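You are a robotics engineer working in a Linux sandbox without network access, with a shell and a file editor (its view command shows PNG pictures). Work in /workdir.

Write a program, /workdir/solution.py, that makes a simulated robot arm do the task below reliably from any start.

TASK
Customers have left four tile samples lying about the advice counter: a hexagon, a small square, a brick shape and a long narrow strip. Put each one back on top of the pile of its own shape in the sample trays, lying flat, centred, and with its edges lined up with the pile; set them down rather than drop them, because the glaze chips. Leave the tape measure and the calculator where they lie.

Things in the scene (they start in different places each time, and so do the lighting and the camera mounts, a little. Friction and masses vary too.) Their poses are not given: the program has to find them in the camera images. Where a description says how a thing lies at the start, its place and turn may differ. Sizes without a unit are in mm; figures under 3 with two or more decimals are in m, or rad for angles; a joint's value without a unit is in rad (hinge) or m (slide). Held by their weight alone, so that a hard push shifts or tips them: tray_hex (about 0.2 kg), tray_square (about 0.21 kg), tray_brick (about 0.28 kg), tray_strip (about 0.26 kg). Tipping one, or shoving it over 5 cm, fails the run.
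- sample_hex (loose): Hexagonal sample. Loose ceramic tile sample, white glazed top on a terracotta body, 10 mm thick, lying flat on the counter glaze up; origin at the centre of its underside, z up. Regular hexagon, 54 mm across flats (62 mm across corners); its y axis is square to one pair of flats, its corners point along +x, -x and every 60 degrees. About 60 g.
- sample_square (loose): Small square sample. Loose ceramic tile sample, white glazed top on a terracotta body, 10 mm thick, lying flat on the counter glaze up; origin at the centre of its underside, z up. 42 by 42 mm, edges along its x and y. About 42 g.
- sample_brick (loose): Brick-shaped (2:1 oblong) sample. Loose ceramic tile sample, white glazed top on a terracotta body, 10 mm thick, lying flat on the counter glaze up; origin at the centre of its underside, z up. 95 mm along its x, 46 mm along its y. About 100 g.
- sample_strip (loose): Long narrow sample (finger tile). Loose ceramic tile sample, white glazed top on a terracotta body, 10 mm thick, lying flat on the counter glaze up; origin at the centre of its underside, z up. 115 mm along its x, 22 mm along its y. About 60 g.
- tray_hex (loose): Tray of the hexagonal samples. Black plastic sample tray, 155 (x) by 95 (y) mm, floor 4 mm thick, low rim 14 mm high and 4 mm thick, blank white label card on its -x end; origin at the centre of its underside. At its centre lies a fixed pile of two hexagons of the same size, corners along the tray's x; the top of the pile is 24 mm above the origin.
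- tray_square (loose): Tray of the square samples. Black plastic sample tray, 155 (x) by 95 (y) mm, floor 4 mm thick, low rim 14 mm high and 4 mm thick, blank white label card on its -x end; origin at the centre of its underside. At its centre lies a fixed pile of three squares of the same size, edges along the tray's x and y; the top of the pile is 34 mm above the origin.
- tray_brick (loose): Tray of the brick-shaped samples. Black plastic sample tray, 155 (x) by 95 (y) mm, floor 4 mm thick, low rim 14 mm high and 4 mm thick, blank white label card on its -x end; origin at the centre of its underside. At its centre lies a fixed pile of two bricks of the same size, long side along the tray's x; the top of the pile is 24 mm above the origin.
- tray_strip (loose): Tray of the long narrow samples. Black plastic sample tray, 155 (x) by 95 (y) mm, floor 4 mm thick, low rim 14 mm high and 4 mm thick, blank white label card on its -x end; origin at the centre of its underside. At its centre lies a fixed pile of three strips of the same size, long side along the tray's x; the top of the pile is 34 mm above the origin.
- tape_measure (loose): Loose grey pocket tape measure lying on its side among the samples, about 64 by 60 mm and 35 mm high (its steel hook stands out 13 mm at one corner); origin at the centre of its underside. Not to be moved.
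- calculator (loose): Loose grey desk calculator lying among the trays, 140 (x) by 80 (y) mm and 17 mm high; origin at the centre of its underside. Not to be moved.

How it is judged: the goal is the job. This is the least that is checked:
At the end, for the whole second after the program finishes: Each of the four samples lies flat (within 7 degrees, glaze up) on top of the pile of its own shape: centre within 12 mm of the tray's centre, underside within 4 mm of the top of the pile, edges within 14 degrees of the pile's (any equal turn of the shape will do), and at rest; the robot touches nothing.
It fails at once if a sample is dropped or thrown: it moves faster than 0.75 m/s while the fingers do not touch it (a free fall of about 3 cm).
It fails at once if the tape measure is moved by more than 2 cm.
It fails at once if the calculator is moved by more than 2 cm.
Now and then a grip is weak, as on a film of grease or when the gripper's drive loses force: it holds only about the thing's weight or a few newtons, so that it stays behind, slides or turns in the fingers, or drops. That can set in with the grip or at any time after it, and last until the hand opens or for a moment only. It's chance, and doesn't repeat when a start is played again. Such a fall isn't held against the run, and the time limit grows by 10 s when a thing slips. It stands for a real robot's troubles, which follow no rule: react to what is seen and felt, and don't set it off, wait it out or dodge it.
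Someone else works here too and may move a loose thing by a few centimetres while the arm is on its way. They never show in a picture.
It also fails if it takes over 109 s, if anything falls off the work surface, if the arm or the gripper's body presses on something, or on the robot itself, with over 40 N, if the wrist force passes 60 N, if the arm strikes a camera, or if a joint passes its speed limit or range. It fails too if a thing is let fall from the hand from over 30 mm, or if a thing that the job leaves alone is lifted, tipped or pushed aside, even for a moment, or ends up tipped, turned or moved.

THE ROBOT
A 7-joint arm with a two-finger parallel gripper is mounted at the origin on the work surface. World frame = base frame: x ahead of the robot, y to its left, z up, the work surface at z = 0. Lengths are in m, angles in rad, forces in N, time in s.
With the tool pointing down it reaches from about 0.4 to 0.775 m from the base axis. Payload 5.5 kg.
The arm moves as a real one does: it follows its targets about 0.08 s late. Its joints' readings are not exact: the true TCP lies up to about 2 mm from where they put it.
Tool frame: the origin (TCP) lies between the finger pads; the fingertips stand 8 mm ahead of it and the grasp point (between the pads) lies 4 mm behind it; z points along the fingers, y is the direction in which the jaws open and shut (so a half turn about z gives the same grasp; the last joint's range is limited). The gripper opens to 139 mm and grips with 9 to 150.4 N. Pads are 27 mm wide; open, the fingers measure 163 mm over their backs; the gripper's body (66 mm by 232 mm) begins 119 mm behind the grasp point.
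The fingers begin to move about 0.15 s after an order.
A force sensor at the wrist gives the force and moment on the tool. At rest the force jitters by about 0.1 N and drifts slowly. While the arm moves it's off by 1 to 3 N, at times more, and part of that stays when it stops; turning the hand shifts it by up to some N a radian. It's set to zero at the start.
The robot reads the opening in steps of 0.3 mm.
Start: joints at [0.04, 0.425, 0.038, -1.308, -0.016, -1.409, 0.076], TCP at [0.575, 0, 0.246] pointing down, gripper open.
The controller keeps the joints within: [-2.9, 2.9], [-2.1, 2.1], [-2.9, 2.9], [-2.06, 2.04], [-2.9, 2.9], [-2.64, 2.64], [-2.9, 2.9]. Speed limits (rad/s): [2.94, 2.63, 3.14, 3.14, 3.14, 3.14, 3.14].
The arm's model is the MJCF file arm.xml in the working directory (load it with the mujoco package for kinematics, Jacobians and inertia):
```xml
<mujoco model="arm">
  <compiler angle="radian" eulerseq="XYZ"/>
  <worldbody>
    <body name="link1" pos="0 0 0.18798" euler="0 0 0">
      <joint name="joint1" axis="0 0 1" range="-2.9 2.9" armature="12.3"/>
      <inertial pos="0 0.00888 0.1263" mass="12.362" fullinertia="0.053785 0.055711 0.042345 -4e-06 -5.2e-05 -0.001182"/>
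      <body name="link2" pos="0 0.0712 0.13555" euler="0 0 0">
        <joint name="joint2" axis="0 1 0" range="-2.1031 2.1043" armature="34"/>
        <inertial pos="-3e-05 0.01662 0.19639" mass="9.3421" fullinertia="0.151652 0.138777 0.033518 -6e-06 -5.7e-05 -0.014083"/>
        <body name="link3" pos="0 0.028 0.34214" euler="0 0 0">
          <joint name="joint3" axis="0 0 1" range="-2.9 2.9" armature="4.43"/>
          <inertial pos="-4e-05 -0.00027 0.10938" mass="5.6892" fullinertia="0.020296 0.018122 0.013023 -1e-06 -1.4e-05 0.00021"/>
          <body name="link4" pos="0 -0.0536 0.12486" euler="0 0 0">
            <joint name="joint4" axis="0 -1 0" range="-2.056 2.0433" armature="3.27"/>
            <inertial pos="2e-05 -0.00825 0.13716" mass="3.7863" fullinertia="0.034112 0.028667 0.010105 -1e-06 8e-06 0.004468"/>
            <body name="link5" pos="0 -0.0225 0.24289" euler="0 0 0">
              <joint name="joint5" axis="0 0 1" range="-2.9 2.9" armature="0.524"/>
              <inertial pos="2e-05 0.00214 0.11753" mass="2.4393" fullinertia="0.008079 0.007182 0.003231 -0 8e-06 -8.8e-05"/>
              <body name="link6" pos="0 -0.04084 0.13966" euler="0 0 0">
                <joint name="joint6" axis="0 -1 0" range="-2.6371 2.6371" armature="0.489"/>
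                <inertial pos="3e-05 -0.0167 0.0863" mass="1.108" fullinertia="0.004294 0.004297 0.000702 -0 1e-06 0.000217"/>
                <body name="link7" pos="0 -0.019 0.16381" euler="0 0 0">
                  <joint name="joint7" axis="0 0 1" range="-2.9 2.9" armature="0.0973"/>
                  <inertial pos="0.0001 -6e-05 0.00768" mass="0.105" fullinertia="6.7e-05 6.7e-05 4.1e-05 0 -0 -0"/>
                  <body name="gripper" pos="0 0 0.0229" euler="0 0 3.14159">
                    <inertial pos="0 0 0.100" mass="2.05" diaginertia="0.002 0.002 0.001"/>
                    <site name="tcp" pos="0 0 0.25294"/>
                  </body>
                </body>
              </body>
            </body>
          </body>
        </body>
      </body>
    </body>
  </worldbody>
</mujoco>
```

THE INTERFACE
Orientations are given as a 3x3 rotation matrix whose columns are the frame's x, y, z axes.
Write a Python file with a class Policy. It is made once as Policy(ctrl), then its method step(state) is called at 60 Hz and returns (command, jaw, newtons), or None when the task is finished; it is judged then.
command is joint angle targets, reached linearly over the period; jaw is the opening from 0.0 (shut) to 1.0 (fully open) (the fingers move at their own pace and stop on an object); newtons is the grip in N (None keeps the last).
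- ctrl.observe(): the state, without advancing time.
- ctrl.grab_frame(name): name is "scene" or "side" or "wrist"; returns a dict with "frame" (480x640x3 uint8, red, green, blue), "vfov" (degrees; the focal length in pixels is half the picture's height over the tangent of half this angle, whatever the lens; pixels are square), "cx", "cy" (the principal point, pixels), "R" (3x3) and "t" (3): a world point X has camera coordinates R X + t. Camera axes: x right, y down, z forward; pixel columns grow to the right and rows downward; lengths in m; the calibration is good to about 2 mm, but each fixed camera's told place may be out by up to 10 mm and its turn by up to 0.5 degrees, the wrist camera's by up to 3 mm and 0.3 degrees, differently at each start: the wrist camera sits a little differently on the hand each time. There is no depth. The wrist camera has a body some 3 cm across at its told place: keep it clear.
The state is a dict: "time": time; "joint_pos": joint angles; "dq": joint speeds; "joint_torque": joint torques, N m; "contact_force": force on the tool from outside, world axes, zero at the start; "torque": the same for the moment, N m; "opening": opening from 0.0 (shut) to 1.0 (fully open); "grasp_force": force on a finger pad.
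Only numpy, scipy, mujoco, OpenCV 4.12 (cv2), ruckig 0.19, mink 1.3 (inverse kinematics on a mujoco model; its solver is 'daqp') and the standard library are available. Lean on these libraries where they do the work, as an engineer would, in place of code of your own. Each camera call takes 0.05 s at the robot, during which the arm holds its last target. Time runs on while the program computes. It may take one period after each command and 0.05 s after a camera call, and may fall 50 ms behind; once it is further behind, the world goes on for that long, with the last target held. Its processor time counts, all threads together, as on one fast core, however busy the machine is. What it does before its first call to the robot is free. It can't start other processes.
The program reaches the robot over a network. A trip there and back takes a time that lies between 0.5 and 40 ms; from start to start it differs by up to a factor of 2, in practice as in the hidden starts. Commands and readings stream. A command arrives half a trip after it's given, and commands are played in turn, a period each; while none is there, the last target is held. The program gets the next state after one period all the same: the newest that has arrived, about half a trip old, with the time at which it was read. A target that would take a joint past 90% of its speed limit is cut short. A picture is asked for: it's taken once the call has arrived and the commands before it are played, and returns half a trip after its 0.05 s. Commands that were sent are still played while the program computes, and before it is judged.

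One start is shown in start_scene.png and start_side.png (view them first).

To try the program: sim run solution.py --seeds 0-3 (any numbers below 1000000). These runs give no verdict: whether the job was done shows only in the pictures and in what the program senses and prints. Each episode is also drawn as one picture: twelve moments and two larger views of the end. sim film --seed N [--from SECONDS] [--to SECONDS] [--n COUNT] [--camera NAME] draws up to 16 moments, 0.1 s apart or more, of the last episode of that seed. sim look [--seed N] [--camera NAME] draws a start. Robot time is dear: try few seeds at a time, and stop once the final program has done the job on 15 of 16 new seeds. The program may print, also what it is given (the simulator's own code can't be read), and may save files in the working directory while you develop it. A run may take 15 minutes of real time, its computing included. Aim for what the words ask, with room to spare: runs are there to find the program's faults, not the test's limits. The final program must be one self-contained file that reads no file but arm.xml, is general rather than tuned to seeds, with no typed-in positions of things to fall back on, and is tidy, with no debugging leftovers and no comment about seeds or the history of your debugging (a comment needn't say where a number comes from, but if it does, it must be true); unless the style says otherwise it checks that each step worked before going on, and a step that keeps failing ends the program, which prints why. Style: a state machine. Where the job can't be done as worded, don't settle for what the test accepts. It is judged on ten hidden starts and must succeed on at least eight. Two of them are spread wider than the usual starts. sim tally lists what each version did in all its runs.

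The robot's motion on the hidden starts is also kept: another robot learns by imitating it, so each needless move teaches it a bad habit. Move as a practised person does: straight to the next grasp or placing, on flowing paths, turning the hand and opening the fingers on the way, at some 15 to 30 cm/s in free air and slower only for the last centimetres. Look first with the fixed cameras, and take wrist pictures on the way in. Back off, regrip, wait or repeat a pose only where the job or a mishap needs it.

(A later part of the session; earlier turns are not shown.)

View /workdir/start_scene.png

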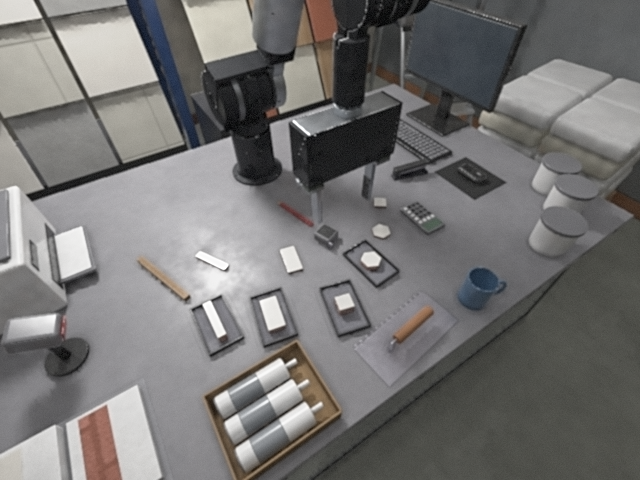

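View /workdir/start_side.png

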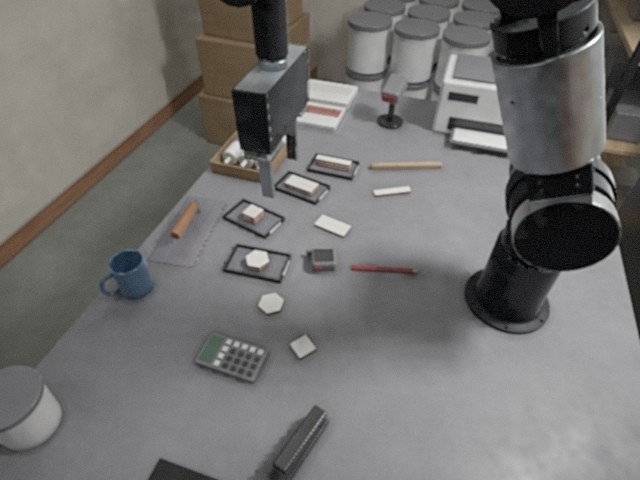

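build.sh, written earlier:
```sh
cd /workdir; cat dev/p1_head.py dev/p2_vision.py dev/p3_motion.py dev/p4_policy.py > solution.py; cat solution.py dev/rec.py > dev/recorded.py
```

```bash
cd /workdir; python - <<'E'
s=open('dev/p1_head.py').read()
a=s.index('MAX_TWIST'); b=s.index('# ---------------------------------------------------------------- geometry')
s=s[:a]+'''MAX_TWIST, MAX_LEAN = 2.4, 0.55

# Motion. Heights are those of the fingertips.
TRAVEL_SPEED, TURN_SPEED, LIFT_SPEED = 0.29, 1.7, 0.20
TOUCH_SPEED = 0.009
CRUISE_HEIGHT, CARRY_HEIGHT, SEARCH_HEIGHT = 0.085, 0.072, 0.13
LOOK_HEIGHT = 0.058  # above the grip, where the wrist picture of a sample is taken
CHECK_HEIGHT = 0.017  # above the placing, where the last wrist picture of a tray is taken

# Gripping
TIP_HEIGHT = 0.003  # above the underside of a gripped sample
JAW_CLEARANCE = 0.008  # between each open finger and the sample
GRIP_FORCE = 16.0
MAX_TRIES = 5


'''+s[b:]
s=s.replace('''def wrap(''','''def leaning(x, y):
    """A turn about a horizontal axis, given as a rotation vector."""
    pose = np.eye(4)
    pose[:3, :3] = Rotation.from_rotvec([x, y, 0]).as_matrix()
    return pose


def lean_of(pose):
    """The rotation vector that is left of a pose's turn once its yaw is taken out."""
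    return Rotation.from_matrix((pose @ pose_at(yaw=-yaw_of(pose)))[:3, :3]).as_rotvec()[:2]


def leaned_pose(position, yaw, lean):
    return pose_at(*position) @ leaning(*lean) @ pose_at(yaw=yaw)


def wrap(''')
s=s.replace('''def tilt_of(pose):
    return np.arccos(np.clip(pose[2, 2], -1, 1))


''','')
s=s.replace("import ruckig\n","import ruckig\n").replace("from scipy import ndimage","from numpy.linalg import inv, norm\nfrom scipy import ndimage")
s=s.replace('''    @property
    def length(self):''','''    @property
    def turns(self):
        """The turns that leave the shape as it is."""
        return [pose_at(yaw=k * self.period) for k in range(self.symmetry)]

    @property
    def length(self):''')
open('dev/p1_head.py','w').write(s)
E
cat > dev/p2_vision.py <<'E'
# ------------------------------------------------------------------ vision

@dataclass
class Edges:
    """Points along a thing's edges, each with the direction in which it gets darker."""
    points: np.ndarray
    normals: np.ndarray
    sides: np.ndarray
    weights: np.ndarray

    @classmethod
    def around(cls, outline, z, spacing=0.003, darker=1, weight=1.0):
        points, normals, sides = [], [], []
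        for side, (a, b) in enumerate(zip(outline, np.roll(outline, -1, axis=0))):
            length = norm(b - a)
            along = (b - a) / length
            for s in np.linspace(0.003, length - 0.003, round(length / spacing)):
                points.append([*(a + s * along), z])
                normals.append([darker * along[1], -darker * along[0], 0])
                sides.append(side)
        return cls(np.array(points), np.array(normals), np.array(sides), np.full(len(sides), weight))

    def __add__(self, other):
        return Edges(np.r_[self.points, other.points], np.r_[self.normals, other.normals],
                     np.r_[self.sides, other.sides + self.sides.max() + 1],
                     np.r_[self.weights, other.weights])


SAMPLE_EDGES = {shape: Edges.around(shape.outline, THICKNESS) for shape in SHAPES}
PILE_EDGES = {shape: Edges.around(shape.outline, shape.pile_top) for shape in SHAPES}
# Shadows blur the rim, so it counts for less than the glaze.
RIM_EDGES = (Edges.around(rectangle(*TRAY_SIZE), RIM_HEIGHT, 0.006, darker=-1, weight=0.1)
             + Edges.around(rectangle(*(TRAY_SIZE - 2 * RIM_WIDTH)), RIM_HEIGHT, 0.006, weight=0.1))

# How far a fit may stray from its first guess: x, y, z, roll, pitch, yaw.
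LYING_FLAT = np.array([0.02, 0.02, 1e-6, 1e-5, 1e-5, 0.5])
LYING_ANYHOW = np.array([0.02, 0.02, 0.02, 0.3, 0.3, 0.5])
FIRMLY_HELD = np.array([0.01, 0.005, 0.001, 1e-5, 1e-5, 1e-5])
LOOSELY_HELD = np.array([0.01, 0.005, 0.002, 1e-5, 0.2, 1e-5])


@dataclass
class Fit:
    pose: np.ndarray
    quality: float  # 0 to 1: how well the edges in sight match the picture
    seen: float  # share of the edges that is in sight


class View:
    """A picture, its camera, and the part of it that nothing known hides."""

    def __init__(self, shot, hand=None):
        self.rgb = shot["frame"]
        self.hand = hand
        height, width = self.rgb.shape[:2]
        self.focal = height / 2 / np.tan(np.radians(shot["vfov"]) / 2)
        self.K = np.array([[self.focal, 0, shot["cx"]], [0, self.focal, shot["cy"]], [0, 0, 1]])
        self.R = np.asarray(shot["R"])
        self.position = -self.R.T @ shot["t"]
        # The least of the three colours is high on the glaze and low on terracotta and wood.
        red, green, blue = cv2.split(self.rgb)
        self.white = cv2.GaussianBlur(cv2.min(cv2.min(red, green), blue).astype(np.float32), (0, 0), 0.7)
        self.clear = np.zeros((height, width), np.uint8)
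        self.clear[4:-4, 4:-4] = 1

    @property
    def pose(self):
        return np.r_[np.c_[self.R.T, self.position], [[0, 0, 0, 1]]]

    def project(self, points):
        pixels = (points - self.position) @ (self.K @ self.R).T
        return pixels[:, :2] / np.maximum(pixels[:, 2:], 0.01)

    def hide(self, pose, corners):
        hull = cv2.convexHull(self.project(transform(pose, corners)).round().astype(np.int32))
        cv2.fillConvexPoly(self.clear, hull, 0)

    def hide_gripper_body(self):
        self.hide(self.hand, prism(rectangle(*BODY_SIZE), BODY_START, BODY_START + 0.07))

    def hide_fingers(self, opening, margin):
        finger = rectangle(FINGER_WIDTH + 2 * margin, FINGER_THICKNESS + 2 * margin)
        for side in (-1, 1):
            self.hide(self.hand, prism(finger + [0, side * (opening + FINGER_THICKNESS) / 2], 0, BODY_START))

    @staticmethod
    def read(image, pixels, method=cv2.INTER_LINEAR):
        grid = pixels.astype(np.float32).reshape(len(pixels), -1, 2)
        return cv2.remap(image, grid, None, method).reshape(pixels.shape[:-1] + image.shape[2:])

    def in_sight(self, pixels):
        return self.read(self.clear, pixels, cv2.INTER_NEAREST) > 0

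    def slopes(self, corner, size, cell, z):
        """Map of the plane at height z: the way in which it gets darker, near unit length on clear edges."""
        plane = np.c_[[cell, 0, 0], [0, cell, 0], [*corner, z] - self.position]
        white, clear = (cv2.warpPerspective(image, self.K @ self.R @ plane, size,
                                            flags=cv2.INTER_LINEAR | cv2.WARP_INVERSE_MAP)
                        for image in (self.white, self.clear))
        level = np.log(cv2.GaussianBlur(white, (0, 0), 0.8) + 10)
        slope = -np.dstack([cv2.Sobel(level, -1, 1, 0, scale=1 / 8), cv2.Sobel(level, -1, 0, 1, scale=1 / 8)])
        return slope * (cv2.erode(clear, None) / np.sqrt((slope ** 2).sum(axis=2) + 0.03 ** 2))[..., None]

    def rim(self, tray):
        """The edges of the dark band that a tray's rim makes: a wall in sight adds to it down to its foot."""
        points = RIM_EDGES.points.copy()
        facing = ((transform(inv(tray), self.position) - points) * RIM_EDGES.normals).sum(axis=1) < 0
        points[facing, 2] = np.where(RIM_EDGES.sides[facing] < 4, 0, TRAY_FLOOR)
        return Edges(points, RIM_EDGES.normals, RIM_EDGES.sides, RIM_EDGES.weights)

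    def match(self, edges, pose, reach):
        """Look for each edge point within reach pixels along its normal.

        Returns the edge's offset in pixels, its clarity from 0 to 1, whether it is in sight,
        and the offset's derivative by a move of the pose (6) and by a shift of the picture (2).
        """
        points = transform(pose, edges.points)
        pixels = self.project(points)
        along = np.cross([0, 0, 1], edges.normals) @ pose[:3, :3].T
        tangent = self.project(points + 0.001 * along) - pixels
        normal = np.c_[-tangent[:, 1], tangent[:, 0]] / norm(tangent, axis=1, keepdims=True)
        visible = self.in_sight(pixels + 2 * normal) & self.in_sight(pixels - 2 * normal)

        steps = np.arange(-reach - 1.5, reach + 1.6, 0.5)
        profile = self.read(self.white, pixels[:, None] + steps[:, None] * normal[:, None])
        drop = (profile[:, :-4] - profile[:, 4:]) / (profile.max(axis=1, keepdims=True) + 10)
        steps = steps[2:-2]
        peak = np.argmax((drop * (1 - 0.4 * (steps / reach) ** 2))[:, 1:-1], axis=1) + 1
        before, top, after = (drop[np.arange(len(peak)), peak + k] for k in (-1, 0, 1))
        between = (after - before) / np.maximum(2 * (2 * top - before - after), 1e-6)
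        offset = steps[peak] + 0.5 * np.clip(between, -1, 1)
        clarity = np.clip((top - 0.02) / 0.05, 0, 1)

        local = (points - self.position) @ self.R.T
        by_point = np.c_[normal, -(normal * local[:, :2]).sum(axis=1) / local[:, 2]]
        by_point = (by_point * self.focal / local[:, 2:]) @ self.R @ pose[:3, :3]
        return offset, clarity, visible, np.c_[by_point, np.cross(edges.points, by_point), normal]

    def judge(self, edges, pose, tolerance=1.5):
        offset, clarity, visible, _ = self.match(edges, pose, 3)
        score = clarity * np.exp(-0.5 * (offset / tolerance) ** 2)
        sides = [score[visible & (edges.sides == k)] for k in np.unique(edges.sides)]
        sides = [side.mean() for side in sides if len(side) >= 3]
        quality = 0.7 * score[visible].mean() + 0.3 * min(sides) if len(sides) >= 2 else 0.0
        return Fit(pose, quality, visible.mean())

    def fit(self, edges, guess, freedom=LYING_FLAT, reaches=(6, 4, 3, 2, 2)):
        return self.judge(edges, refine({self: 0}, edges, guess, freedom, reaches))

    def glaze(self, edges, pose):
        """0 to 1: how evenly white the face inside an outline is."""
        inside = np.concatenate([edges.points[::2] * [k, k, 1] for k in (0.2, 0.55)])
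        pixels = self.project(transform(pose, inside))
        pixels = pixels[self.in_sight(pixels)]
        if len(pixels) < 4:
            return 0.0
        colours = self.read(self.rgb, pixels).astype(float)
        uneven = colours.mean(axis=1).std() / (colours.mean() + 1)
        tint = np.ptp(colours.mean(axis=0)) / (colours.mean() + 1)
        return np.clip(1.5 - uneven / 0.15, 0, 1) * np.clip(2 - tint / 0.15, 0, 1)

    def slide(self, pose, top, new_top):
        """Where a thing stands if the face that was taken to be at height top is at new_top."""
        stretch = (self.position[2] - new_top) / (self.position[2] - top)
        return pose_at(*(self.position[:2] + stretch * (pose[:2, 3] - self.position[:2])), 0, yaw_of(pose))


def refine(views, edges, pose, freedom, reaches):
    """Robust Gauss-Newton fit of a thing's edges. views maps each picture to its calibration error in pixels."""
    moved = np.zeros(6)
    for reach in reaches:
        stiffness, pull = np.diag(freedom ** -2.0), -moved / freedom ** 2
        for view, error in views.items():
            offset, clarity, visible, jacobian = view.match(edges, pose, reach)
            weight = edges.weights * clarity * visible / (1 + (2 * offset / reach) ** 2)
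            a, b = jacobian.T @ (weight[:, None] * jacobian), jacobian.T @ (weight * offset)
            # The picture's unknown shift is eliminated from the normal equations.
            absorbed = a[:6, 6:] @ inv(a[6:, 6:] + np.eye(2) / (error ** 2 + 1e-9))
            stiffness = stiffness + a[:6, :6] - absorbed @ a[6:, :6]
            pull = pull + b[:6] - absorbed @ b[6:]
        step = np.linalg.solve(stiffness, pull)
        moved += step
        pose = pose @ mink.SE3.exp(step).as_matrix()
    return pose


def search(slopes, layers, corner, cell, yaws, count):
    """The best few (x, y, yaw) for a thing, given a slope map for each level layer of its edges."""
    half = int(max(norm(layer.points[:, :2], axis=1).max() for layer in layers) / cell) + 2
    field, scores = np.dstack(slopes), []
    for yaw in yaws:
        turn = pose_at(yaw=yaw)[:2, :2].T
        template = np.zeros((2 * half + 1, 2 * half + 1, 2 * len(layers)), np.float32)
        for k, layer in enumerate(layers):
            columns, rows = (np.round(layer.points[:, :2] @ turn / cell).astype(int) + half).T
            np.add.at(template[..., 2 * k:2 * k + 2], (rows, columns), layer.normals[:, :2] @ turn / len(rows))
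        scores.append(cv2.matchTemplate(field, template, cv2.TM_CCORR))
    scores = np.array(scores)
    best = scores.max(axis=0)
    rows, columns = np.nonzero(best == ndimage.maximum_filter(best, int(0.02 / cell) | 1))
    order = np.argsort(-best[rows, columns])[:count]
    return [(corner[0] + (c + half) * cell, corner[1] + (r + half) * cell, yaws[scores[:, r, c].argmax()])
            for r, c in zip(rows[order], columns[order])]


def search_near(view, layers, guess, distance, turn):
    """Likely level poses for a thing that has moved by up to distance and turned by up to turn."""
    cell = 0.0035
    radius = max(norm(layer.points[:, :2], axis=1).max() for layer in layers)
    corner, size = guess[:2, 3] - distance - radius - 2 * cell, int(2 * (distance + radius) / cell) + 5
    slopes = [view.slopes(corner, (size, size), cell, guess[2, 3] + layer.points[0, 2]) for layer in layers]
    yaws = yaw_of(guess) + np.linspace(-turn, turn, 2 * round(turn * radius / 0.007) + 1)
    return [pose_at(x, y, guess[2, 3], yaw) for x, y, yaw in search(slopes, layers, corner, cell, yaws, 4)]


@dataclass
class Sighting:
    shape: Shape
    is_pile: bool
    pose: np.ndarray
    score: float
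    view: View


def sightings(view):
    """All that looks like a loose sample, or like a pile within a rim, in one fixed picture."""
    corner, size, cell, z = (0.10, -0.72), (144, 288), 0.005, 0.02
    slopes = view.slopes(corner, size, cell, z)
    for shape in SHAPES:
        edges = SAMPLE_EDGES[shape]
        yaws = np.linspace(0, shape.period, round(shape.period * shape.length / 0.016), endpoint=False)
        for x, y, yaw in search([slopes], [edges], corner, cell, yaws, 8):
            guess = view.slide(pose_at(x, y, 0, yaw), z, THICKNESS)
            if not REACH[0] < np.hypot(x, y) < REACH[1] or view.glaze(edges, guess) < 0.3:
                continue
            loose = view.fit(edges, guess, reaches=(2, 2, 2))
            if loose.quality < 0.7 or loose.seen < 0.6:
                continue
            trust = view.glaze(edges, loose.pose) * loose.seen ** 0.3
            pile = view.fit(PILE_EDGES[shape], view.slide(loose.pose, THICKNESS, shape.pile_top), reaches=(2, 2))
            trays = [pile.pose @ turn for turn in shape.turns[:shape.symmetry // 2]]
            rim = max((view.judge(view.rim(tray), tray) for tray in trays), key=lambda fit: fit.quality)
            if rim.quality > 0.4:
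                yield Sighting(shape, True, rim.pose, trust * pile.quality, view)
            else:
                yield Sighting(shape, False, loose.pose, trust * loose.quality, view)


def identify(views):
    """Map (shape, is pile) to the sightings of that thing, at most one from each picture."""
    things = {}
    for new in sorted((s for view in views for s in sightings(view)), key=lambda s: -s.score):
        key = new.shape, new.is_pile
        here = [k for k, group in things.items() if gap(group[0].pose, new.pose) < 0.042]
        if not here and key not in things and new.score > 0.8:
            things[key] = [new]
        elif key in here and all(old.view is not new.view for old in things[key]):
            things[key].append(new)
    return things


def mean_pose(group):
    return pose_at(*np.mean([s.pose[:3, 3] for s in group], axis=0), yaw_of(group[0].pose))


def track_sample(view, shape, guess):
    """A sample that lies flat near its last known pose in a wrist picture, or None."""
    edges = SAMPLE_EDGES[shape]
    fit = view.fit(edges, guess, reaches=(16, 10, 6, 3, 2))
    if fit.quality < 0.8 or fit.seen < 0.45:
        poses = search_near(view, [edges], guess, 0.065, min(shape.period / 2, 0.7))
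        fit = max([fit] + [view.fit(edges, pose) for pose in poses], key=lambda f: f.quality * (f.seen > 0.35))
    return fit if fit.quality > 0.7 and fit.seen > 0.35 else None


def track_tray(view, shape, guess):
    """A tray near its last known pose in a wrist picture, or None. Its seen share is that of the pile."""
    def fit_from(start, reaches):
        pose = refine({view: 0}, PILE_EDGES[shape] + view.rim(start), start, LYING_FLAT, reaches)
        pile, rim = view.judge(PILE_EDGES[shape], pose), view.judge(view.rim(pose), pose, 2.5)
        share = min(pile.seen, 0.5) if pile.seen > 0.3 else 0.0
        return Fit(pose, share * pile.quality + (1 - share) * min(1, rim.quality / 0.7), pile.seen)

    fit = fit_from(guess, (14, 10, 6, 3, 2))
    if fit.quality < 0.7:
        poses = search_near(view, [PILE_EDGES[shape], RIM_EDGES], guess, 0.06, 0.5)
        fit = max([fit] + [fit_from(pose, (8, 5, 3, 2)) for pose in poses], key=lambda f: f.quality)
    return fit if fit.quality > 0.55 else None


def track_held(view, shape, held):
    """The held sample's pose in the hand, which may have slid or turned about the jaws' axis, or None."""
    edges = SAMPLE_EDGES[shape]
    best = view.fit(edges, view.hand @ held, FIRMLY_HELD, (8, 5, 3, 2))
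    if best.quality < 0.75:
        # In the frame of a grip, which every symmetric turn of the shape shares, y is the jaws' axis.
        for shift, pitch in itertools.product((0, -0.01, 0.01), (0, -0.25, 0.25, -0.5, 0.5)):
            start = view.hand @ pose_at(z=0.005) @ leaning(0, pitch) @ pose_at(shift, 0, -0.005) @ held
            fit = view.fit(edges, start, LOOSELY_HELD, (10, 5, 3, 2))
            if fit.quality > best.quality + 0.05 and fit.seen > 0.3:
                best = fit
    return inv(view.hand) @ best.pose if best.quality > 0.6 else None


def find_fallen(wrist, fixed, shape, guess, tray):
    """The pose of a sample that has come to rest anyhow near guess, or None."""
    edges, views = SAMPLE_EDGES[shape], {wrist: 0, **{view: 1.5 for view in fixed}}

    def score(pose):
        fits = [view.fit(edges, pose, LYING_FLAT * [0.2, 0.2, 1, 1, 1, 1e-4], (2, 2)) for view in fixed]
        return 2 * wrist.judge(edges, pose, 1.0).quality + sum(max(fit.quality, 0.5) for fit in fits)

    found = []
    for z in (0.0, 0.022):
        for start in search_near(wrist, [edges], pose_at(*guess[:2, 3], z), 0.11, shape.period / 2):
            rough = wrist.fit(edges, start, LYING_ANYHOW, (12, 8, 5, 3, 2))
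            if rough.quality < 0.5 or rough.seen < 0.5:
                continue
            level = pose_at(*rough.pose[:3, 3], yaw_of(rough.pose))
            for lean in ((0, 0), (0.35, 0), (-0.35, 0), (0, 0.35), (0, -0.35)):
                pose = refine({wrist: 0}, edges, level @ leaning(*lean), LYING_ANYHOW * [1, 1, 1, 0.2, 0.2, 1], (8, 4))
                pose = refine(views, edges, pose, LYING_ANYHOW, (4, 3, 3, 2, 2))
                is_pile = gap(pose, tray) < 0.012 and pose[2, 3] < shape.pile_top - THICKNESS / 2
                if not is_pile and -0.008 < pose[2, 3] < 0.06 and wrist.judge(edges, pose).quality > 0.65:
                    found.append((score(pose), pose))
    if not found:
        return None
    best, pose = max(found, key=lambda candidate: candidate[0])
    support = shape.pile_top if gap(pose, tray) < shape.length / 2 else 0.0
    if abs(pose[2, 3] - support) < 0.006:
        flat = wrist.fit(edges, pose_at(*pose[:2, 3], support, yaw_of(pose))).pose
        if norm(lean_of(pose)) < 0.07 or score(flat) > best - 0.05:
            return flat
    return pose


def clutter_around(shape, seen_from):
    """Points near a sample, in its frame, where the counter is not bare.

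    seen_from lists fixed pictures, each with the sample's pose as that picture has it.
    """
    cell, size = 0.002, 120
    axis = (np.arange(size) - size / 2) * cell
    grid = np.c_[np.tile(axis, size), np.repeat(axis, size), np.zeros(size * size)]
    # A spot is taken only if it looks so from every side: the rest is parallax.
    taken, known = np.ones((size, size), bool), np.zeros((size, size), bool)
    for view, pose in seen_from:
        pixels = view.project(transform(pose, grid) + [0, 0, 0.005]).reshape(size, size, 2)
        colours = cv2.GaussianBlur(view.read(view.rgb, pixels), (0, 0), 0.8)
        level = np.log(colours + np.float32(10))
        change = level - np.log(cv2.medianBlur(colours, 61) + np.float32(10))
        outlines = cv2.morphologyEx(level, cv2.MORPH_GRADIENT, None).max(axis=2) > 0.10
        odd = outlines | (np.ptp(change, axis=2) > 0.12) | (np.abs(change).max(axis=2) > 0.2)
        taken &= ndimage.binary_closing(odd, np.ones((5, 5))) | ~view.in_sight(pixels)
        known |= view.in_sight(pixels)
    outside = np.ones((size, size), np.uint8)
    cv2.fillConvexPoly(outside, np.round(shape.outline / cell + size / 2).astype(np.int32), 0)
    beyond_own_shadow = ndimage.distance_transform_edt(outside) * cell > 0.013
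    return grid[ndimage.binary_opening(taken & known & beyond_own_shadow).ravel()]


E
sed -i 's/^TRAY_SIZE = (0.155, 0.095)/TRAY_SIZE = np.array([0.155, 0.095])/; s/^RIM_WIDTH, RIM_HEIGHT, TRAY_FLOOR = .*/&\nCLUTTER_HEIGHT = 0.035  # of the tape measure, the tallest thing among the samples/' dev/p1_head.py
cat > dev/p3_motion.py <<'E'
# ------------------------------------------------------------------ motion

class Profile:
    """A jerk-limited motion of some axes that can be given a new target at any moment."""

    def __init__(self, position):
        count = len(position)
        self.position, self.velocity, self.acceleration = np.array(position), np.zeros(count), np.zeros(count)
        self.planner, self.trajectory = ruckig.Ruckig(count), ruckig.Trajectory(count)
        self.clock = self.duration = 0.0

    @property
    def time_left(self):
        return self.duration - self.clock

    def aim(self, target, speed, acceleration, jerk, end_speed=0.0, duration=0.0):
        count = len(self.position)
        request = ruckig.InputParameter(count)
        request.current_position, request.current_velocity = list(self.position), list(self.velocity)
        request.current_acceleration = list(self.acceleration)
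        request.target_position, request.target_velocity = list(target), [end_speed] * count
        request.max_velocity, request.max_acceleration, request.max_jerk = list(speed), list(acceleration), list(jerk)
        request.synchronization = ruckig.Synchronization.Phase
        request.minimum_duration = max(duration, DT)
        self.planner.calculate(request, self.trajectory)
        self.clock, self.duration = 0.0, self.trajectory.duration

    def advance(self):
        if self.duration > 0:
            self.clock += DT
            self.position, self.velocity, self.acceleration = map(np.array, self.trajectory.at_time(self.clock))


def twist_of(hand):
    """The hand's turn away from facing straight out, which the last joint has to provide."""
    return wrap(yaw_of(hand) - np.arctan2(hand[1, 3], hand[0, 3]))


def travel_axes(hand):
    """Radius, bearing, yaw and lean. Paths planned in these never cut inside the arm's reach."""
    x, y = hand[:2, 3]
    bearing = np.arctan2(y, x)
    return np.array([np.hypot(x, y), bearing, bearing + twist_of(hand), *lean_of(hand)])


class Arm:
    """Moves the hand. Travel over the counter and height are separate profiles that overlap into arcs."""

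    def __init__(self):
        model = mujoco.MjModel.from_xml_path("arm.xml")
        self.commanded, self.measured = mink.Configuration(model), mink.Configuration(model)
        self.hand_task = mink.FrameTask("tcp", "site", position_cost=1.0, orientation_cost=0.3)
        self.elbow_task = mink.PostureTask(model, cost=[0, 0, 0.01, 0, 0, 0, 0])
        self.limits = [mink.ConfigurationLimit(model, min_distance_from_limits=0.03)]
        self.travel = self.height = None
        self.elbow = 0.0

    def start(self, joints):
        self.commanded.update(joints)
        hand = self.hand_at(joints)
        self.travel, self.height = Profile(travel_axes(hand)), Profile([hand[2, 3]])
        self.elbow = joints[2]

    def hand_at(self, joints):
        self.measured.update(joints)
        return self.measured.get_transform_frame_to_world("tcp", "site").as_matrix() @ inv(TCP_IN_HAND)

    @property
    def z(self):
        return self.height.position[0]

    @property
    def hand(self):
        """The commanded pose of the hand."""
        radius, bearing, yaw, *lean = self.travel.position
        return leaned_pose([radius * np.cos(bearing), radius * np.sin(bearing), self.z], yaw, lean)

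    def travel_to(self, hand, speed=TRAVEL_SPEED):
        target = travel_axes(hand)
        target[0] = np.clip(target[0], *REACH)
        metres = np.array([1, max(target[0], self.travel.position[0])])
        way = np.abs(target - self.travel.position)[:2] * metres
        share = np.maximum(way / max(norm(way), 1e-6), 0.6) / metres
        self.travel.aim(target, [*(speed * share), TURN_SPEED, 0.8, 0.8],
                        [*(0.8 * share), 5, 3, 3], [*(6 * share), 35, 20, 20])

    def go_to_height(self, z, speed=LIFT_SPEED, acceleration=0.8, end_speed=0.0, duration=0.0):
        self.height.aim([z], [speed], [acceleration], [6.0], end_speed, duration)

    def stop_at_height(self, z):
        self.height = Profile([z])

    def ease(self):
        """The arm slows while a picture is taken: go on from that speed, not with a jolt back to the old one."""
        for profile in (self.travel, self.height):
            profile.velocity, profile.acceleration = 0.65 * profile.velocity, 0 * profile.acceleration

    def advance(self):
        """The joint targets for the next period."""
        self.travel.advance()
        self.height.advance()
        # Close to the base the elbow swings aside, which keeps its joint off the limit.
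        swing = -0.12 * np.logaddexp(0, (0.44 - self.travel.position[0]) / 0.015)
        self.elbow += 0.2 * (swing - self.elbow)
        self.elbow_task.set_target(np.array([0, 0, self.elbow, 0, 0, 0, 0]))
        self.hand_task.set_target(mink.SE3.from_matrix(self.hand @ TCP_IN_HAND))
        for _ in range(2):
            speeds = mink.solve_ik(self.commanded, [self.hand_task, self.elbow_task], DT, "daqp",
                                   damping=1e-6, limits=self.limits)
            self.commanded.integrate_inplace(speeds, DT)
        return self.commanded.q


E
cat > dev/p4_policy.py <<'E'
# ---------------------------------------------------------------- planning

@dataclass(eq=False)
class Grip:
    pose: np.ndarray  # of the hand in the sample's frame
    opening: float
    penalty: float  # in seconds, for what makes it less safe


@dataclass(eq=False)
class Job:
    """What is known about one sample and its tray."""
    shape: Shape
    sample: np.ndarray = None
    tray: np.ndarray = None
    clutter: np.ndarray = None
    tries: int = 0
    done: bool = False

    @property
    def awkward(self):
        """Whether the sample lies on something other than the counter or its pile, at a height not well known."""
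        off_level = min(abs(self.sample[2, 3] - z) for z in (0, self.shape.pile_top))
        return off_level > 0.0002 or norm(lean_of(self.sample)) > 0.01

    def is_seated(self, sample, distance=0.004, turn=0.09):
        on_tray = inv(self.tray) @ sample
        return (norm(on_tray[:2, 3]) < distance and abs(on_tray[2, 3] - self.shape.pile_top) < 0.002
                and abs(wrap(yaw_of(on_tray), self.shape.period)) < turn and norm(lean_of(on_tray)) < 0.05)

    def tray_points(self):
        """Points on top of the tray's rim, its pile and its floor."""
        pile = PILE_EDGES[self.shape].points + [0, 0, THICKNESS * self.done]
        floor = RIM_EDGES.points - [0, 0, RIM_HEIGHT - TRAY_FLOOR]
        layers = [RIM_EDGES.points] + [layer * [k, k, 1] for layer in (pile, floor) for k in (1, 0.7, 0.4)]
        return transform(self.tray, np.concatenate(layers))

    def grips(self, obstacles):
        """The ways to grip the sample across its width, safest first."""
        shape, lean = self.shape, lean_of(self.sample)
        reachable = leaned_pose(self.sample[:3, 3], yaw_of(self.sample), lean * MAX_LEAN / max(norm(lean), MAX_LEAN))
        shifts = (0, -0.012, 0.012, -0.024, 0.024) if shape.length > 3 * FINGER_WIDTH else (0,)
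        clearances = (JAW_CLEARANCE, 0.005) if self.awkward else (JAW_CLEARANCE,)
        grips = []
        for turn, shift, clearance in itertools.product(shape.turns, shifts, clearances):
            hand = reachable @ turn @ pose_at(shift, 0, TIP_HEIGHT)
            if abs(twist_of(hand)) > MAX_TWIST:
                continue
            points = transform(inv(hand), obstacles)
            x, y = np.abs(points[points[:, 2] > -0.001, :2].T)
            sweep = clearance + FINGER_THICKNESS
            room = np.maximum(x - FINGER_WIDTH / 2, np.abs(y - (shape.width + sweep) / 2) - sweep / 2).min(initial=1)
            penalty = 1e5 * max(0.0, 0.010 - room) ** 2 + 150 * abs(shift) + 1000 * (JAW_CLEARANCE - clearance)
            grips.append(Grip(inv(self.sample) @ hand, shape.width + 2 * clearance, penalty))
        return sorted(grips, key=lambda grip: grip.penalty)[:6]

    def seat(self, grip):
        """The sample's pose on the pile, in the tray's frame, that needs the least turning of the hand."""
        seats = [pose_at(z=self.shape.pile_top) @ turn for turn in self.shape.turns]
        return min(seats, key=lambda seat: carry_cost(self.sample @ grip.pose, self.tray @ seat @ grip.pose))


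def move_cost(a, b):
    """Roughly the seconds that a move between two hand poses takes, with turning counted a little extra."""
    yaw_a, yaw_b = (np.arctan2(hand[1, 3], hand[0, 3]) + twist_of(hand) for hand in (a, b))
    return max(gap(a, b) / TRAVEL_SPEED, abs(yaw_a - yaw_b) / TURN_SPEED) + 0.15 * abs(yaw_a - yaw_b)


def carry_cost(pick, place):
    # The camera has to face outwards to see the pile ahead of the held sample.
    return move_cost(pick, place) + 5 * max(0.0, abs(twist_of(place)) - 1.5)


def obstacles_for(job, jobs):
    """Points near a job's sample that the fingers must stay clear of."""
    clutter = job.clutter
    known = [other for other in jobs if other.tray is not None]
    for other in known:
        clutter = clutter[(np.abs(transform(inv(other.tray), clutter)[:, :2]) > TRAY_SIZE / 2 + 0.004).any(axis=1)]
    points = np.concatenate([clutter] + [other.tray_points() for other in known])
    return points[norm(points[:, :2] - job.sample[:2, 3], axis=1) < 0.09]


def plan(hand, waiting, jobs):
    """The (job, grip) pairs of the quickest way through the waiting jobs."""
    options = {job: [] for job in waiting}
    for job in waiting:
        for grip in job.grips(obstacles_for(job, jobs)):
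            pick, place = job.sample @ grip.pose, job.tray @ job.seat(grip) @ grip.pose
            options[job].append((grip, pick, place, grip.penalty + carry_cost(pick, place)))
    ends = {None: hand, **{grip: place for job in waiting for grip, _, place, _ in options[job]}}

    @functools.cache
    def best(last_grip, left):
        ways = []
        for job in left:
            for grip, pick, _, cost in options[job]:
                rest_cost, rest = best(grip, left - {job})
                ways.append((move_cost(ends[last_grip], pick) + cost + rest_cost, [(job, grip)] + rest))
        return min(ways, key=lambda way: way[0], default=(0.0, []))

    return best(None, frozenset(waiting))[1]


# ----------------------------------------------------------- state machine

class State(Enum):
    SURVEY = auto()  # find the samples and the trays with the fixed cameras
    LEAVE = auto()  # rise until the fingers are free to travel
    APPROACH = auto()  # travel to the sample
    SINK = auto()  # curve down towards it and take a wrist picture
    DESCEND = auto()  # bring the fingers down beside it
    FEEL = auto()  # creep the last millimetres to a sample that lies awkwardly
    GRIP = auto()  # close the fingers and check the hold
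    LIFT = auto()  # rise until the sample is free to travel
    CARRY = auto()  # travel to the tray and take a wrist picture of the pile
    ALIGN = auto()  # finish the travel
    LOWER = auto()  # curve down and check sample and tray once more
    SETTLE = auto()  # slow down over the last centimetre
    TOUCH = auto()  # creep until the pile is felt
    RELEASE = auto()  # open the fingers and check the result
    RECOVER = auto()  # look for a sample that is not where it should be
    WITHDRAW = auto()  # rise and check all the piles
    DONE = auto()


class Policy:
    """Each state has a method of its name that runs once a period and returns the next state, or None to stay."""

    def __init__(self, ctrl):
        self.ctrl = ctrl
        self.arm = Arm()
        self.jobs = [Job(shape) for shape in SHAPES]
        self.state, self.entered = State.SURVEY, 0.0
        self.jaw = JAW_SPAN
        self.queue = []  # the planned (job, grip) pairs
        self.job = self.chosen = None  # the pair in hand
        self.held = self.seat = None  # the sample's pose in the hand, and its goal in the tray's frame
        self.mount = None  # the wrist camera's pose in the hand
        self.corrections = {"scene": np.zeros(3), "side": np.zeros(3)}  # of the fixed cameras' places
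        self.forces = collections.deque(maxlen=12)
        self.baseline = 0.0
        self.free_above = 0.0
        self.looks = self.surveys = 0
        self.tray_seen = False

    def step(self, reading):
        joints = np.array(reading["joint_pos"])
        if self.arm.travel is None:
            self.arm.start(joints)
        self.now = reading["time"]
        self.hand = self.arm.hand_at(joints)
        self.opening = reading["opening"] * JAW_SPAN
        self.grasp_force = reading["grasp_force"]
        self.forces.append(reading["contact_force"][2])

        carrying = self.state in (State.LIFT, State.CARRY, State.ALIGN, State.LOWER, State.SETTLE, State.TOUCH)
        if carrying and self.opening < self.job.shape.width - 0.005:
            following = self.sample_lost()
        else:
            following = getattr(self, self.state.name.lower())()
        if following is not None:
            self.state, self.entered = following, self.now
        if self.state is State.DONE:
            return None
        return self.arm.advance(), self.jaw / JAW_SPAN, GRIP_FORCE

    # Helpers

    @property
    def gripping(self):
        """The hand's pose at the grip."""
        return self.job.sample @ self.chosen.pose

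    @property
    def placing(self):
        """The hand's pose with the sample on its pile."""
        return self.job.tray @ self.seat @ inv(self.held)

    @property
    def slack(self):
        """How far the height of the placing may be out."""
        return 0.006 if self.job.awkward else 0.002

    @property
    def bump(self):
        """The sudden part of the upward force on the hand."""
        return self.forces[-1] - self.forces[0]

    def say(self, message):
        print(f"{self.now:5.1f} s  {message}")

    def give_up(self, why):
        self.say(f"giving up: {why}")
        return State.DONE

    def fixed_views(self):
        views = []
        for camera, correction in self.corrections.items():
            view = View(self.ctrl.grab_frame(camera), self.hand)
            view.position += correction
            view.hide_gripper_body()
            view.hide_fingers(self.opening, 0.008)
            views.append(view)
        return views

    def wrist_view(self, hide_fingers=True):
        view = View(self.ctrl.grab_frame("wrist"))
        if self.mount is None:
            self.mount = inv(self.hand) @ view.pose
        view.hand = view.pose @ inv(self.mount)
        view.hide_gripper_body()
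        if hide_fingers:
            view.hide_fingers(self.opening, 0.003)
        self.arm.ease()
        return view

    def calibrate(self, fixed, wrist, things):
        """Shift each fixed camera, and all that it saw, so that it agrees with the wrist picture."""
        errors = {view: [] for view in fixed}
        for (shape, is_pile), group in things.items():
            edges, track = (PILE_EDGES, track_tray) if is_pile else (SAMPLE_EDGES, track_sample)
            guess = mean_pose(group)
            fit = wrist.judge(edges[shape], guess).seen > 0.55 and track(wrist, shape, guess)
            if fit and fit.quality > 0.8:
                for sighting in group:
                    errors[sighting.view].append(fit.pose[:3, 3] - sighting.pose[:3, 3])
        shifts = {view: np.median(errors[view] or [np.zeros(3)], axis=0) for view in fixed}
        for camera, view in zip(self.corrections, fixed):
            self.corrections[camera] += shifts[view]
            view.position += shifts[view]
        for sighting in itertools.chain(*things.values()):
            sighting.pose[:3, 3] += shifts[sighting.view]

    def note_sample(self, job, pose, fixed):
        """Record a sample's pose and what stands around it."""
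        fits = {view: view.fit(SAMPLE_EDGES[job.shape], pose, reaches=(4, 3, 2)) for view in fixed}
        seen_from = [(view, fit.pose if fit.quality > 0.7 else pose) for view, fit in fits.items()]
        job.sample, job.clutter = pose, transform(pose, clutter_around(job.shape, seen_from))
        job.clutter[:, 2] = CLUTTER_HEIGHT

    def take_up(self, job, grip):
        self.job, self.chosen, self.looks = job, grip, 0
        self.free_above = min(self.arm.z + 0.012, CLUTTER_HEIGHT + 0.015)
        if self.arm.z < SEARCH_HEIGHT - 0.01:
            self.arm.go_to_height(max(CRUISE_HEIGHT, self.gripping[2, 3] + LOOK_HEIGHT))
        return State.LEAVE

    def take_up_again(self):
        return self.take_up(*plan(self.arm.hand, [self.job], self.jobs)[0])

    def next_job(self):
        if self.queue:
            return self.take_up(*self.queue.pop(0))
        self.arm.go_to_height(max(self.arm.z, CRUISE_HEIGHT + 0.02))
        return State.WITHDRAW if all(job.done for job in self.jobs) else State.SURVEY

    def retry(self, why, then):
        self.job.tries += 1
        if self.job.tries >= MAX_TRIES:
            return self.give_up(f"the {self.job.shape.name} {why}, after {MAX_TRIES} tries")
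        self.say(f"the {self.job.shape.name} {why}")
        return then()

    def start_search(self):
        """Rise to where the wrist camera has the sample's likely place in the middle of its view."""
        self.arm.go_to_height(SEARCH_HEIGHT)
        self.looks = 0
        return State.RECOVER

    def sample_lost(self):
        job = self.job
        self.jaw = self.chosen.opening
        if self.state is State.LIFT or gap(self.hand, self.gripping) < 0.01:
            self.arm.travel_to(self.gripping)
            stayed_flat = not job.awkward and job.sample[2, 3] < THICKNESS
            return self.retry("stayed behind", self.take_up_again if stayed_flat else self.start_search)
        job.sample = pose_at(*(self.hand @ self.held)[:2, 3])
        return self.retry("slipped from the fingers", self.start_search)

    def sight_tray(self):
        """Update the tray and the sample's pose in the hand from a wrist picture."""
        job, view = self.job, self.wrist_view(hide_fingers=False)
        held = track_held(view, job.shape, self.held)
        # Straight above the pile, pile and sample are hard to tell apart: only real changes count there.
        if held is not None and (self.state is State.CARRY or np.abs(held - self.held)[:3, 3].max() > 0.004
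                                 or np.abs(held - self.held)[:3, :3].max() > 0.1):
            if abs(held[2, 3] - self.held[2, 3]) < 0.004:
                held[2, 3] = self.held[2, 3]
            self.held = held
        view.hide_fingers(self.opening, 0.004)
        view.hide(view.hand @ self.held, prism(job.shape.outline + 0.002 * np.sign(job.shape.outline), 0, THICKNESS))
        fit = track_tray(view, job.shape, job.tray)
        self.say(f"DBG held {held is not None and (held[:3, 3] * 1e3, np.degrees(lean_of(held)))} tray {fit and ((fit.pose - job.tray)[:2, 3] * 1e3, round(np.degrees(wrap(yaw_of(fit.pose) - yaw_of(job.tray))), 1), round(float(fit.quality), 2), round(float(fit.seen), 2))}")
        if fit and gap(fit.pose, job.tray) > 0.012:
            self.say(f"the tray of the {job.shape.name} has moved by {1000 * gap(fit.pose, job.tray):.0f} mm")
        if fit and (fit.seen > 0.35 or not self.tray_seen or gap(fit.pose, job.tray) > 0.004):
            job.tray = fit.pose
        self.tray_seen |= fit is not None
        self.arm.travel_to(self.placing, 0.18)

    def let_go(self):
        self.arm.stop_at_height(self.hand[2, 3] + 0.0003)
        self.jaw = self.job.shape.width + 2 * JAW_CLEARANCE
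        return State.RELEASE

    # States

    def survey(self):
        if self.arm.height.time_left > 0 or self.arm.travel.time_left > 0:
            return None
        fixed = self.fixed_views()
        wrist = self.wrist_view() if self.surveys == 0 else None
        things = identify(fixed)
        if wrist:
            self.calibrate(fixed, wrist, things)
        self.surveys += 1
        waiting, missing = [], []
        for job in (job for job in self.jobs if not job.done):
            if (job.shape, True) in things:
                job.tray = mean_pose(things[job.shape, True])
            if (job.shape, False) in things and job.tray is not None:
                self.note_sample(job, mean_pose(things[job.shape, False]), fixed)
                waiting.append(job)
            else:
                missing.append(job.shape.name)
        if waiting:
            self.queue = plan(self.arm.hand, waiting, self.jobs)
            return self.next_job()
        if self.surveys >= MAX_TRIES:
            return self.give_up(f"cannot find the sample or the tray of: {', '.join(missing)}")
        # The arm itself may be in the way: look again from the other side of the counter.
        bearing = -0.5 if self.hand[1, 3] > 0 else 0.5
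        self.arm.travel_to(pose_at(yaw=bearing) @ pose_at(0.5))
        self.arm.go_to_height(2 * SEARCH_HEIGHT)
        return None

    def leave(self):
        if self.arm.z < self.free_above:
            return None
        distance, drop = gap(self.arm.hand, self.gripping), max(0.0, self.arm.z - CRUISE_HEIGHT)
        self.arm.travel_to(self.gripping, TRAVEL_SPEED * max(0.5, distance / np.hypot(distance, drop + 1e-6)))
        return State.APPROACH

    def approach(self):
        arm = self.arm
        if arm.z > self.free_above + 0.01:
            self.jaw = self.chosen.opening
        if arm.travel.time_left < 0.55 or arm.z > SEARCH_HEIGHT - 0.01:
            self.jaw = self.chosen.opening
            arm.go_to_height(self.gripping[2, 3] + LOOK_HEIGHT, end_speed=-0.13, duration=arm.travel.time_left - 0.12)
            return State.SINK
        return None

    def sink(self):
        job, arm = self.job, self.arm
        if arm.height.time_left > 0:
            return None
        fit = track_sample(self.wrist_view(), job.shape, job.sample)
        self.looks += 1
        self.say(f"DBG sample {fit and ((fit.pose - job.sample)[:2, 3] * 1e3, round(np.degrees(wrap(yaw_of(fit.pose) - yaw_of(job.sample))), 1), round(float(fit.quality), 2), round(float(fit.seen), 2))}")
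        if fit is None or self.looks > 3:
            arm.travel_to(self.gripping)
            return self.retry("is not where it was", self.start_search)
        moved, job.sample = gap(fit.pose, job.sample), fit.pose
        if moved > 0.012:
            self.say(f"the {job.shape.name} has moved by {1000 * moved:.0f} mm")
            self.chosen = plan(arm.hand, [job], self.jobs)[0][1]
            self.jaw = self.chosen.opening
            arm.travel_to(self.gripping)
            arm.go_to_height(job.sample[2, 3] + CLUTTER_HEIGHT + 0.01, duration=arm.travel.time_left - 0.1)
            return None
        arm.travel_to(self.gripping)
        if job.awkward:
            arm.go_to_height(self.gripping[2, 3] + 0.015, 0.11, 0.4, -2 * TOUCH_SPEED, arm.travel.time_left)
        else:
            arm.go_to_height(self.gripping[2, 3], 0.12, 0.35, duration=arm.travel.time_left + 0.2)
        return State.DESCEND

    def descend(self):
        if self.bump > 12:
            self.arm.stop_at_height(self.hand[2, 3] + 0.001)
            return self.retry("has something in the fingers' way", self.start_search)
        if self.job.awkward and self.arm.height.time_left <= 0:
            self.baseline = np.median(self.forces)
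            self.arm.go_to_height(self.gripping[2, 3] - 0.001, 2 * TOUCH_SPEED)
            return State.FEEL
        if not self.job.awkward and self.arm.height.time_left < 0.08:
            self.jaw = 0.0
            return State.GRIP
        return None

    def feel(self):
        if self.forces[-1] - self.baseline > 4:
            self.arm.stop_at_height(self.hand[2, 3] + 0.001)
            if self.hand[2, 3] > self.gripping[2, 3] + 0.005:
                return self.retry("has something in the fingers' way", self.start_search)
        if self.arm.height.time_left <= 0:
            self.jaw = 0.0
            return State.GRIP
        return None

    def grip(self):
        job = self.job
        misfit = self.opening - job.shape.width
        if abs(misfit) < 0.002 and self.grasp_force > 0.7 * GRIP_FORCE and self.arm.height.time_left <= 0:
            # Named after the turn that faces the hand, the sample has its y along the jaws.
            turn = min(job.shape.turns, key=lambda turn: abs(yaw_of(inv(turn) @ self.chosen.pose)))
            self.held = inv(self.chosen.pose) @ turn
            self.held[:3, :3] = leaning(0, lean_of(self.held)[1])[:3, :3]
            self.seat = job.seat(self.chosen) @ turn
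            self.tray_seen, self.looks = False, 0
            self.arm.go_to_height(max(CARRY_HEIGHT, self.arm.z + 0.03))
            return State.LIFT
        if misfit < -0.005 or self.now - self.entered > 0.9:
            self.jaw = self.chosen.opening
            why = "is held too weakly" if abs(misfit) < 0.002 else "is not squarely between the fingers"
            return self.retry(why, lambda: State.REOPEN)
        return None

    def reopen(self):
        if self.opening < self.chosen.opening - 0.003 and self.now - self.entered < 1.0:
            return None
        job = self.job
        fit = self.wrist_view(hide_fingers=False).fit(SAMPLE_EDGES[job.shape], job.sample)
        if fit.quality > 0.7 and gap(fit.pose, job.sample) < 0.005 and job.tries < 3:
            self.jaw = 0.0
            return State.GRIP
        return self.start_search()

    def lift(self):
        if self.arm.z < self.gripping[2, 3] + 0.018:
            return None
        self.arm.travel_to(self.placing)
        return State.CARRY

    def carry(self):
        if gap(self.arm.hand, self.placing) > 0.06 or self.arm.z < CARRY_HEIGHT - 0.01:
            return None
        height = self.arm.z + 0 * self.arm.height.time_left
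        self.sight_tray()
        self.arm.go_to_height(max(CARRY_HEIGHT, height))
        return State.ALIGN

    def align(self):
        arm = self.arm
        if arm.travel.time_left > 0.5:
            return None
        arm.go_to_height(self.placing[2, 3] + CHECK_HEIGHT, end_speed=-0.065, duration=arm.travel.time_left - 0.05)
        return State.LOWER

    def lower(self):
        arm = self.arm
        if arm.height.time_left > 0:
            return None
        before = self.placing
        self.sight_tray()
        self.looks += 1
        if not self.tray_seen or gap(before, self.placing) > 0.008:
            if self.looks >= MAX_TRIES:
                return self.give_up(f"cannot make out the tray of the {self.job.shape.name}")
            rise = CHECK_HEIGHT if self.tray_seen else 0.05 * self.looks
            arm.go_to_height(self.placing[2, 3] + min(rise, 0.12), duration=arm.travel.time_left)
            return None
        arm.go_to_height(self.placing[2, 3] + self.slack, 0.07, 0.25, -TOUCH_SPEED, arm.travel.time_left)
        return State.SETTLE

    def settle(self):
        if self.bump > 12:
            return self.let_go()
        if self.arm.height.time_left > 0:
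            return None
        self.baseline = np.median(list(self.forces)[:6])
        self.arm.go_to_height(self.placing[2, 3] - self.slack - 0.0015, TOUCH_SPEED)
        return State.TOUCH

    def touch(self):
        # A sample that slides in a weak grip gives no force to feel: the end of the move stands for it.
        if self.forces[-1] - self.baseline > 3 or self.arm.height.time_left < -0.1:
            self.say(f"DBG touch {(self.hand[2, 3] - self.placing[2, 3]) * 1e3:.1f} {self.forces[-1] - self.baseline:.1f}")
            return self.let_go()
        return None

    def release(self):
        job = self.job
        if self.opening < job.shape.width + 0.006:
            return self.give_up("the fingers do not open") if self.now - self.entered > 2 else None
        goal = job.tray @ self.seat
        fit = self.wrist_view(hide_fingers=False).fit(SAMPLE_EDGES[job.shape], goal, reaches=(10, 6, 3, 2))
        on_pile = abs(self.hand[2, 3] - self.placing[2, 3]) < self.slack + 0.003
        job.sample = fit.pose
        if not (on_pile and fit.quality > 0.6 and job.is_seated(fit.pose)):
            self.say(f"DBG {on_pile} {fit.quality:.2f} {(inv(goal) @ fit.pose)[:3, 3] * 1e3}")
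            return self.retry("may not lie right on its pile", self.start_search)
        self.say(f"the {job.shape.name} is on its pile, {1000 * gap(fit.pose, goal):.1f} mm and "
                 f"{abs(np.degrees(yaw_of(inv(goal) @ fit.pose))):.1f} degrees off DBG {fit.quality:.2f}")
        job.done = True
        return self.next_job()

    def recover(self):
        job, arm = self.job, self.arm
        if self.looks == 0 and arm.z > CARRY_HEIGHT - 0.02:
            self.looks, self.jaw = 1, max(self.jaw, 0.08)
            spot = pose_at(*job.sample[:2, 3], 0, yaw_of(arm.hand))
            arm.travel_to(spot @ pose_at(-0.025))
        if self.looks == 0 or arm.height.time_left > 0 or arm.travel.time_left > 0:
            return None
        wrist, fixed = self.wrist_view(), self.fixed_views()
        pose = find_fallen(wrist, fixed, job.shape, job.sample, job.tray)
        self.say(f"DBG fallen {pose is not None and (pose[:3, 3] * 1e3, np.degrees(lean_of(pose)), (inv(job.tray) @ pose)[:3, 3] * 1e3)}")
        if pose is None:
            group = identify(fixed).get((job.shape, False))
            job.sample = mean_pose(group) if group else job.sample @ pose_at(-0.06, yaw=2 * np.pi / 3)
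            return self.retry("is not in sight of the wrist camera", self.start_search)
        if job.is_seated(pose):
            self.say(f"the {job.shape.name} lies right on its pile")
            job.done = True
            return self.next_job()
        self.note_sample(job, pose, fixed)
        return self.take_up_again()

    def withdraw(self):
        if self.arm.height.time_left > 0:
            return None
        fixed = self.fixed_views()
        for job in self.jobs:
            for view in fixed:
                top = view.fit(SAMPLE_EDGES[job.shape], job.tray @ pose_at(z=job.shape.pile_top), reaches=(4, 3, 2, 2))
                rim = view.fit(view.rim(job.tray), job.tray, reaches=(4, 3, 2, 2))
                self.say(f"DBG final {job.shape.name} {top.quality:.2f} {top.seen:.2f} {rim.quality:.2f} {rim.seen:.2f} {(inv(rim.pose) @ top.pose)[:2, 3] * 1e3} {(inv(job.tray) @ top.pose)[:2, 3] * 1e3}")
        return State.DONE
E
sed -i 's/^import itertools/import collections\nimport functools\nimport itertools/' dev/p1_head.py
sed -i 's/^    LIFT = auto().*/    REOPEN = auto()  # open them again after a bad grip\n&/' dev/p4_policy.py
sh dev/build.sh; time sim run dev/recorded.py --seeds 1-3
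```

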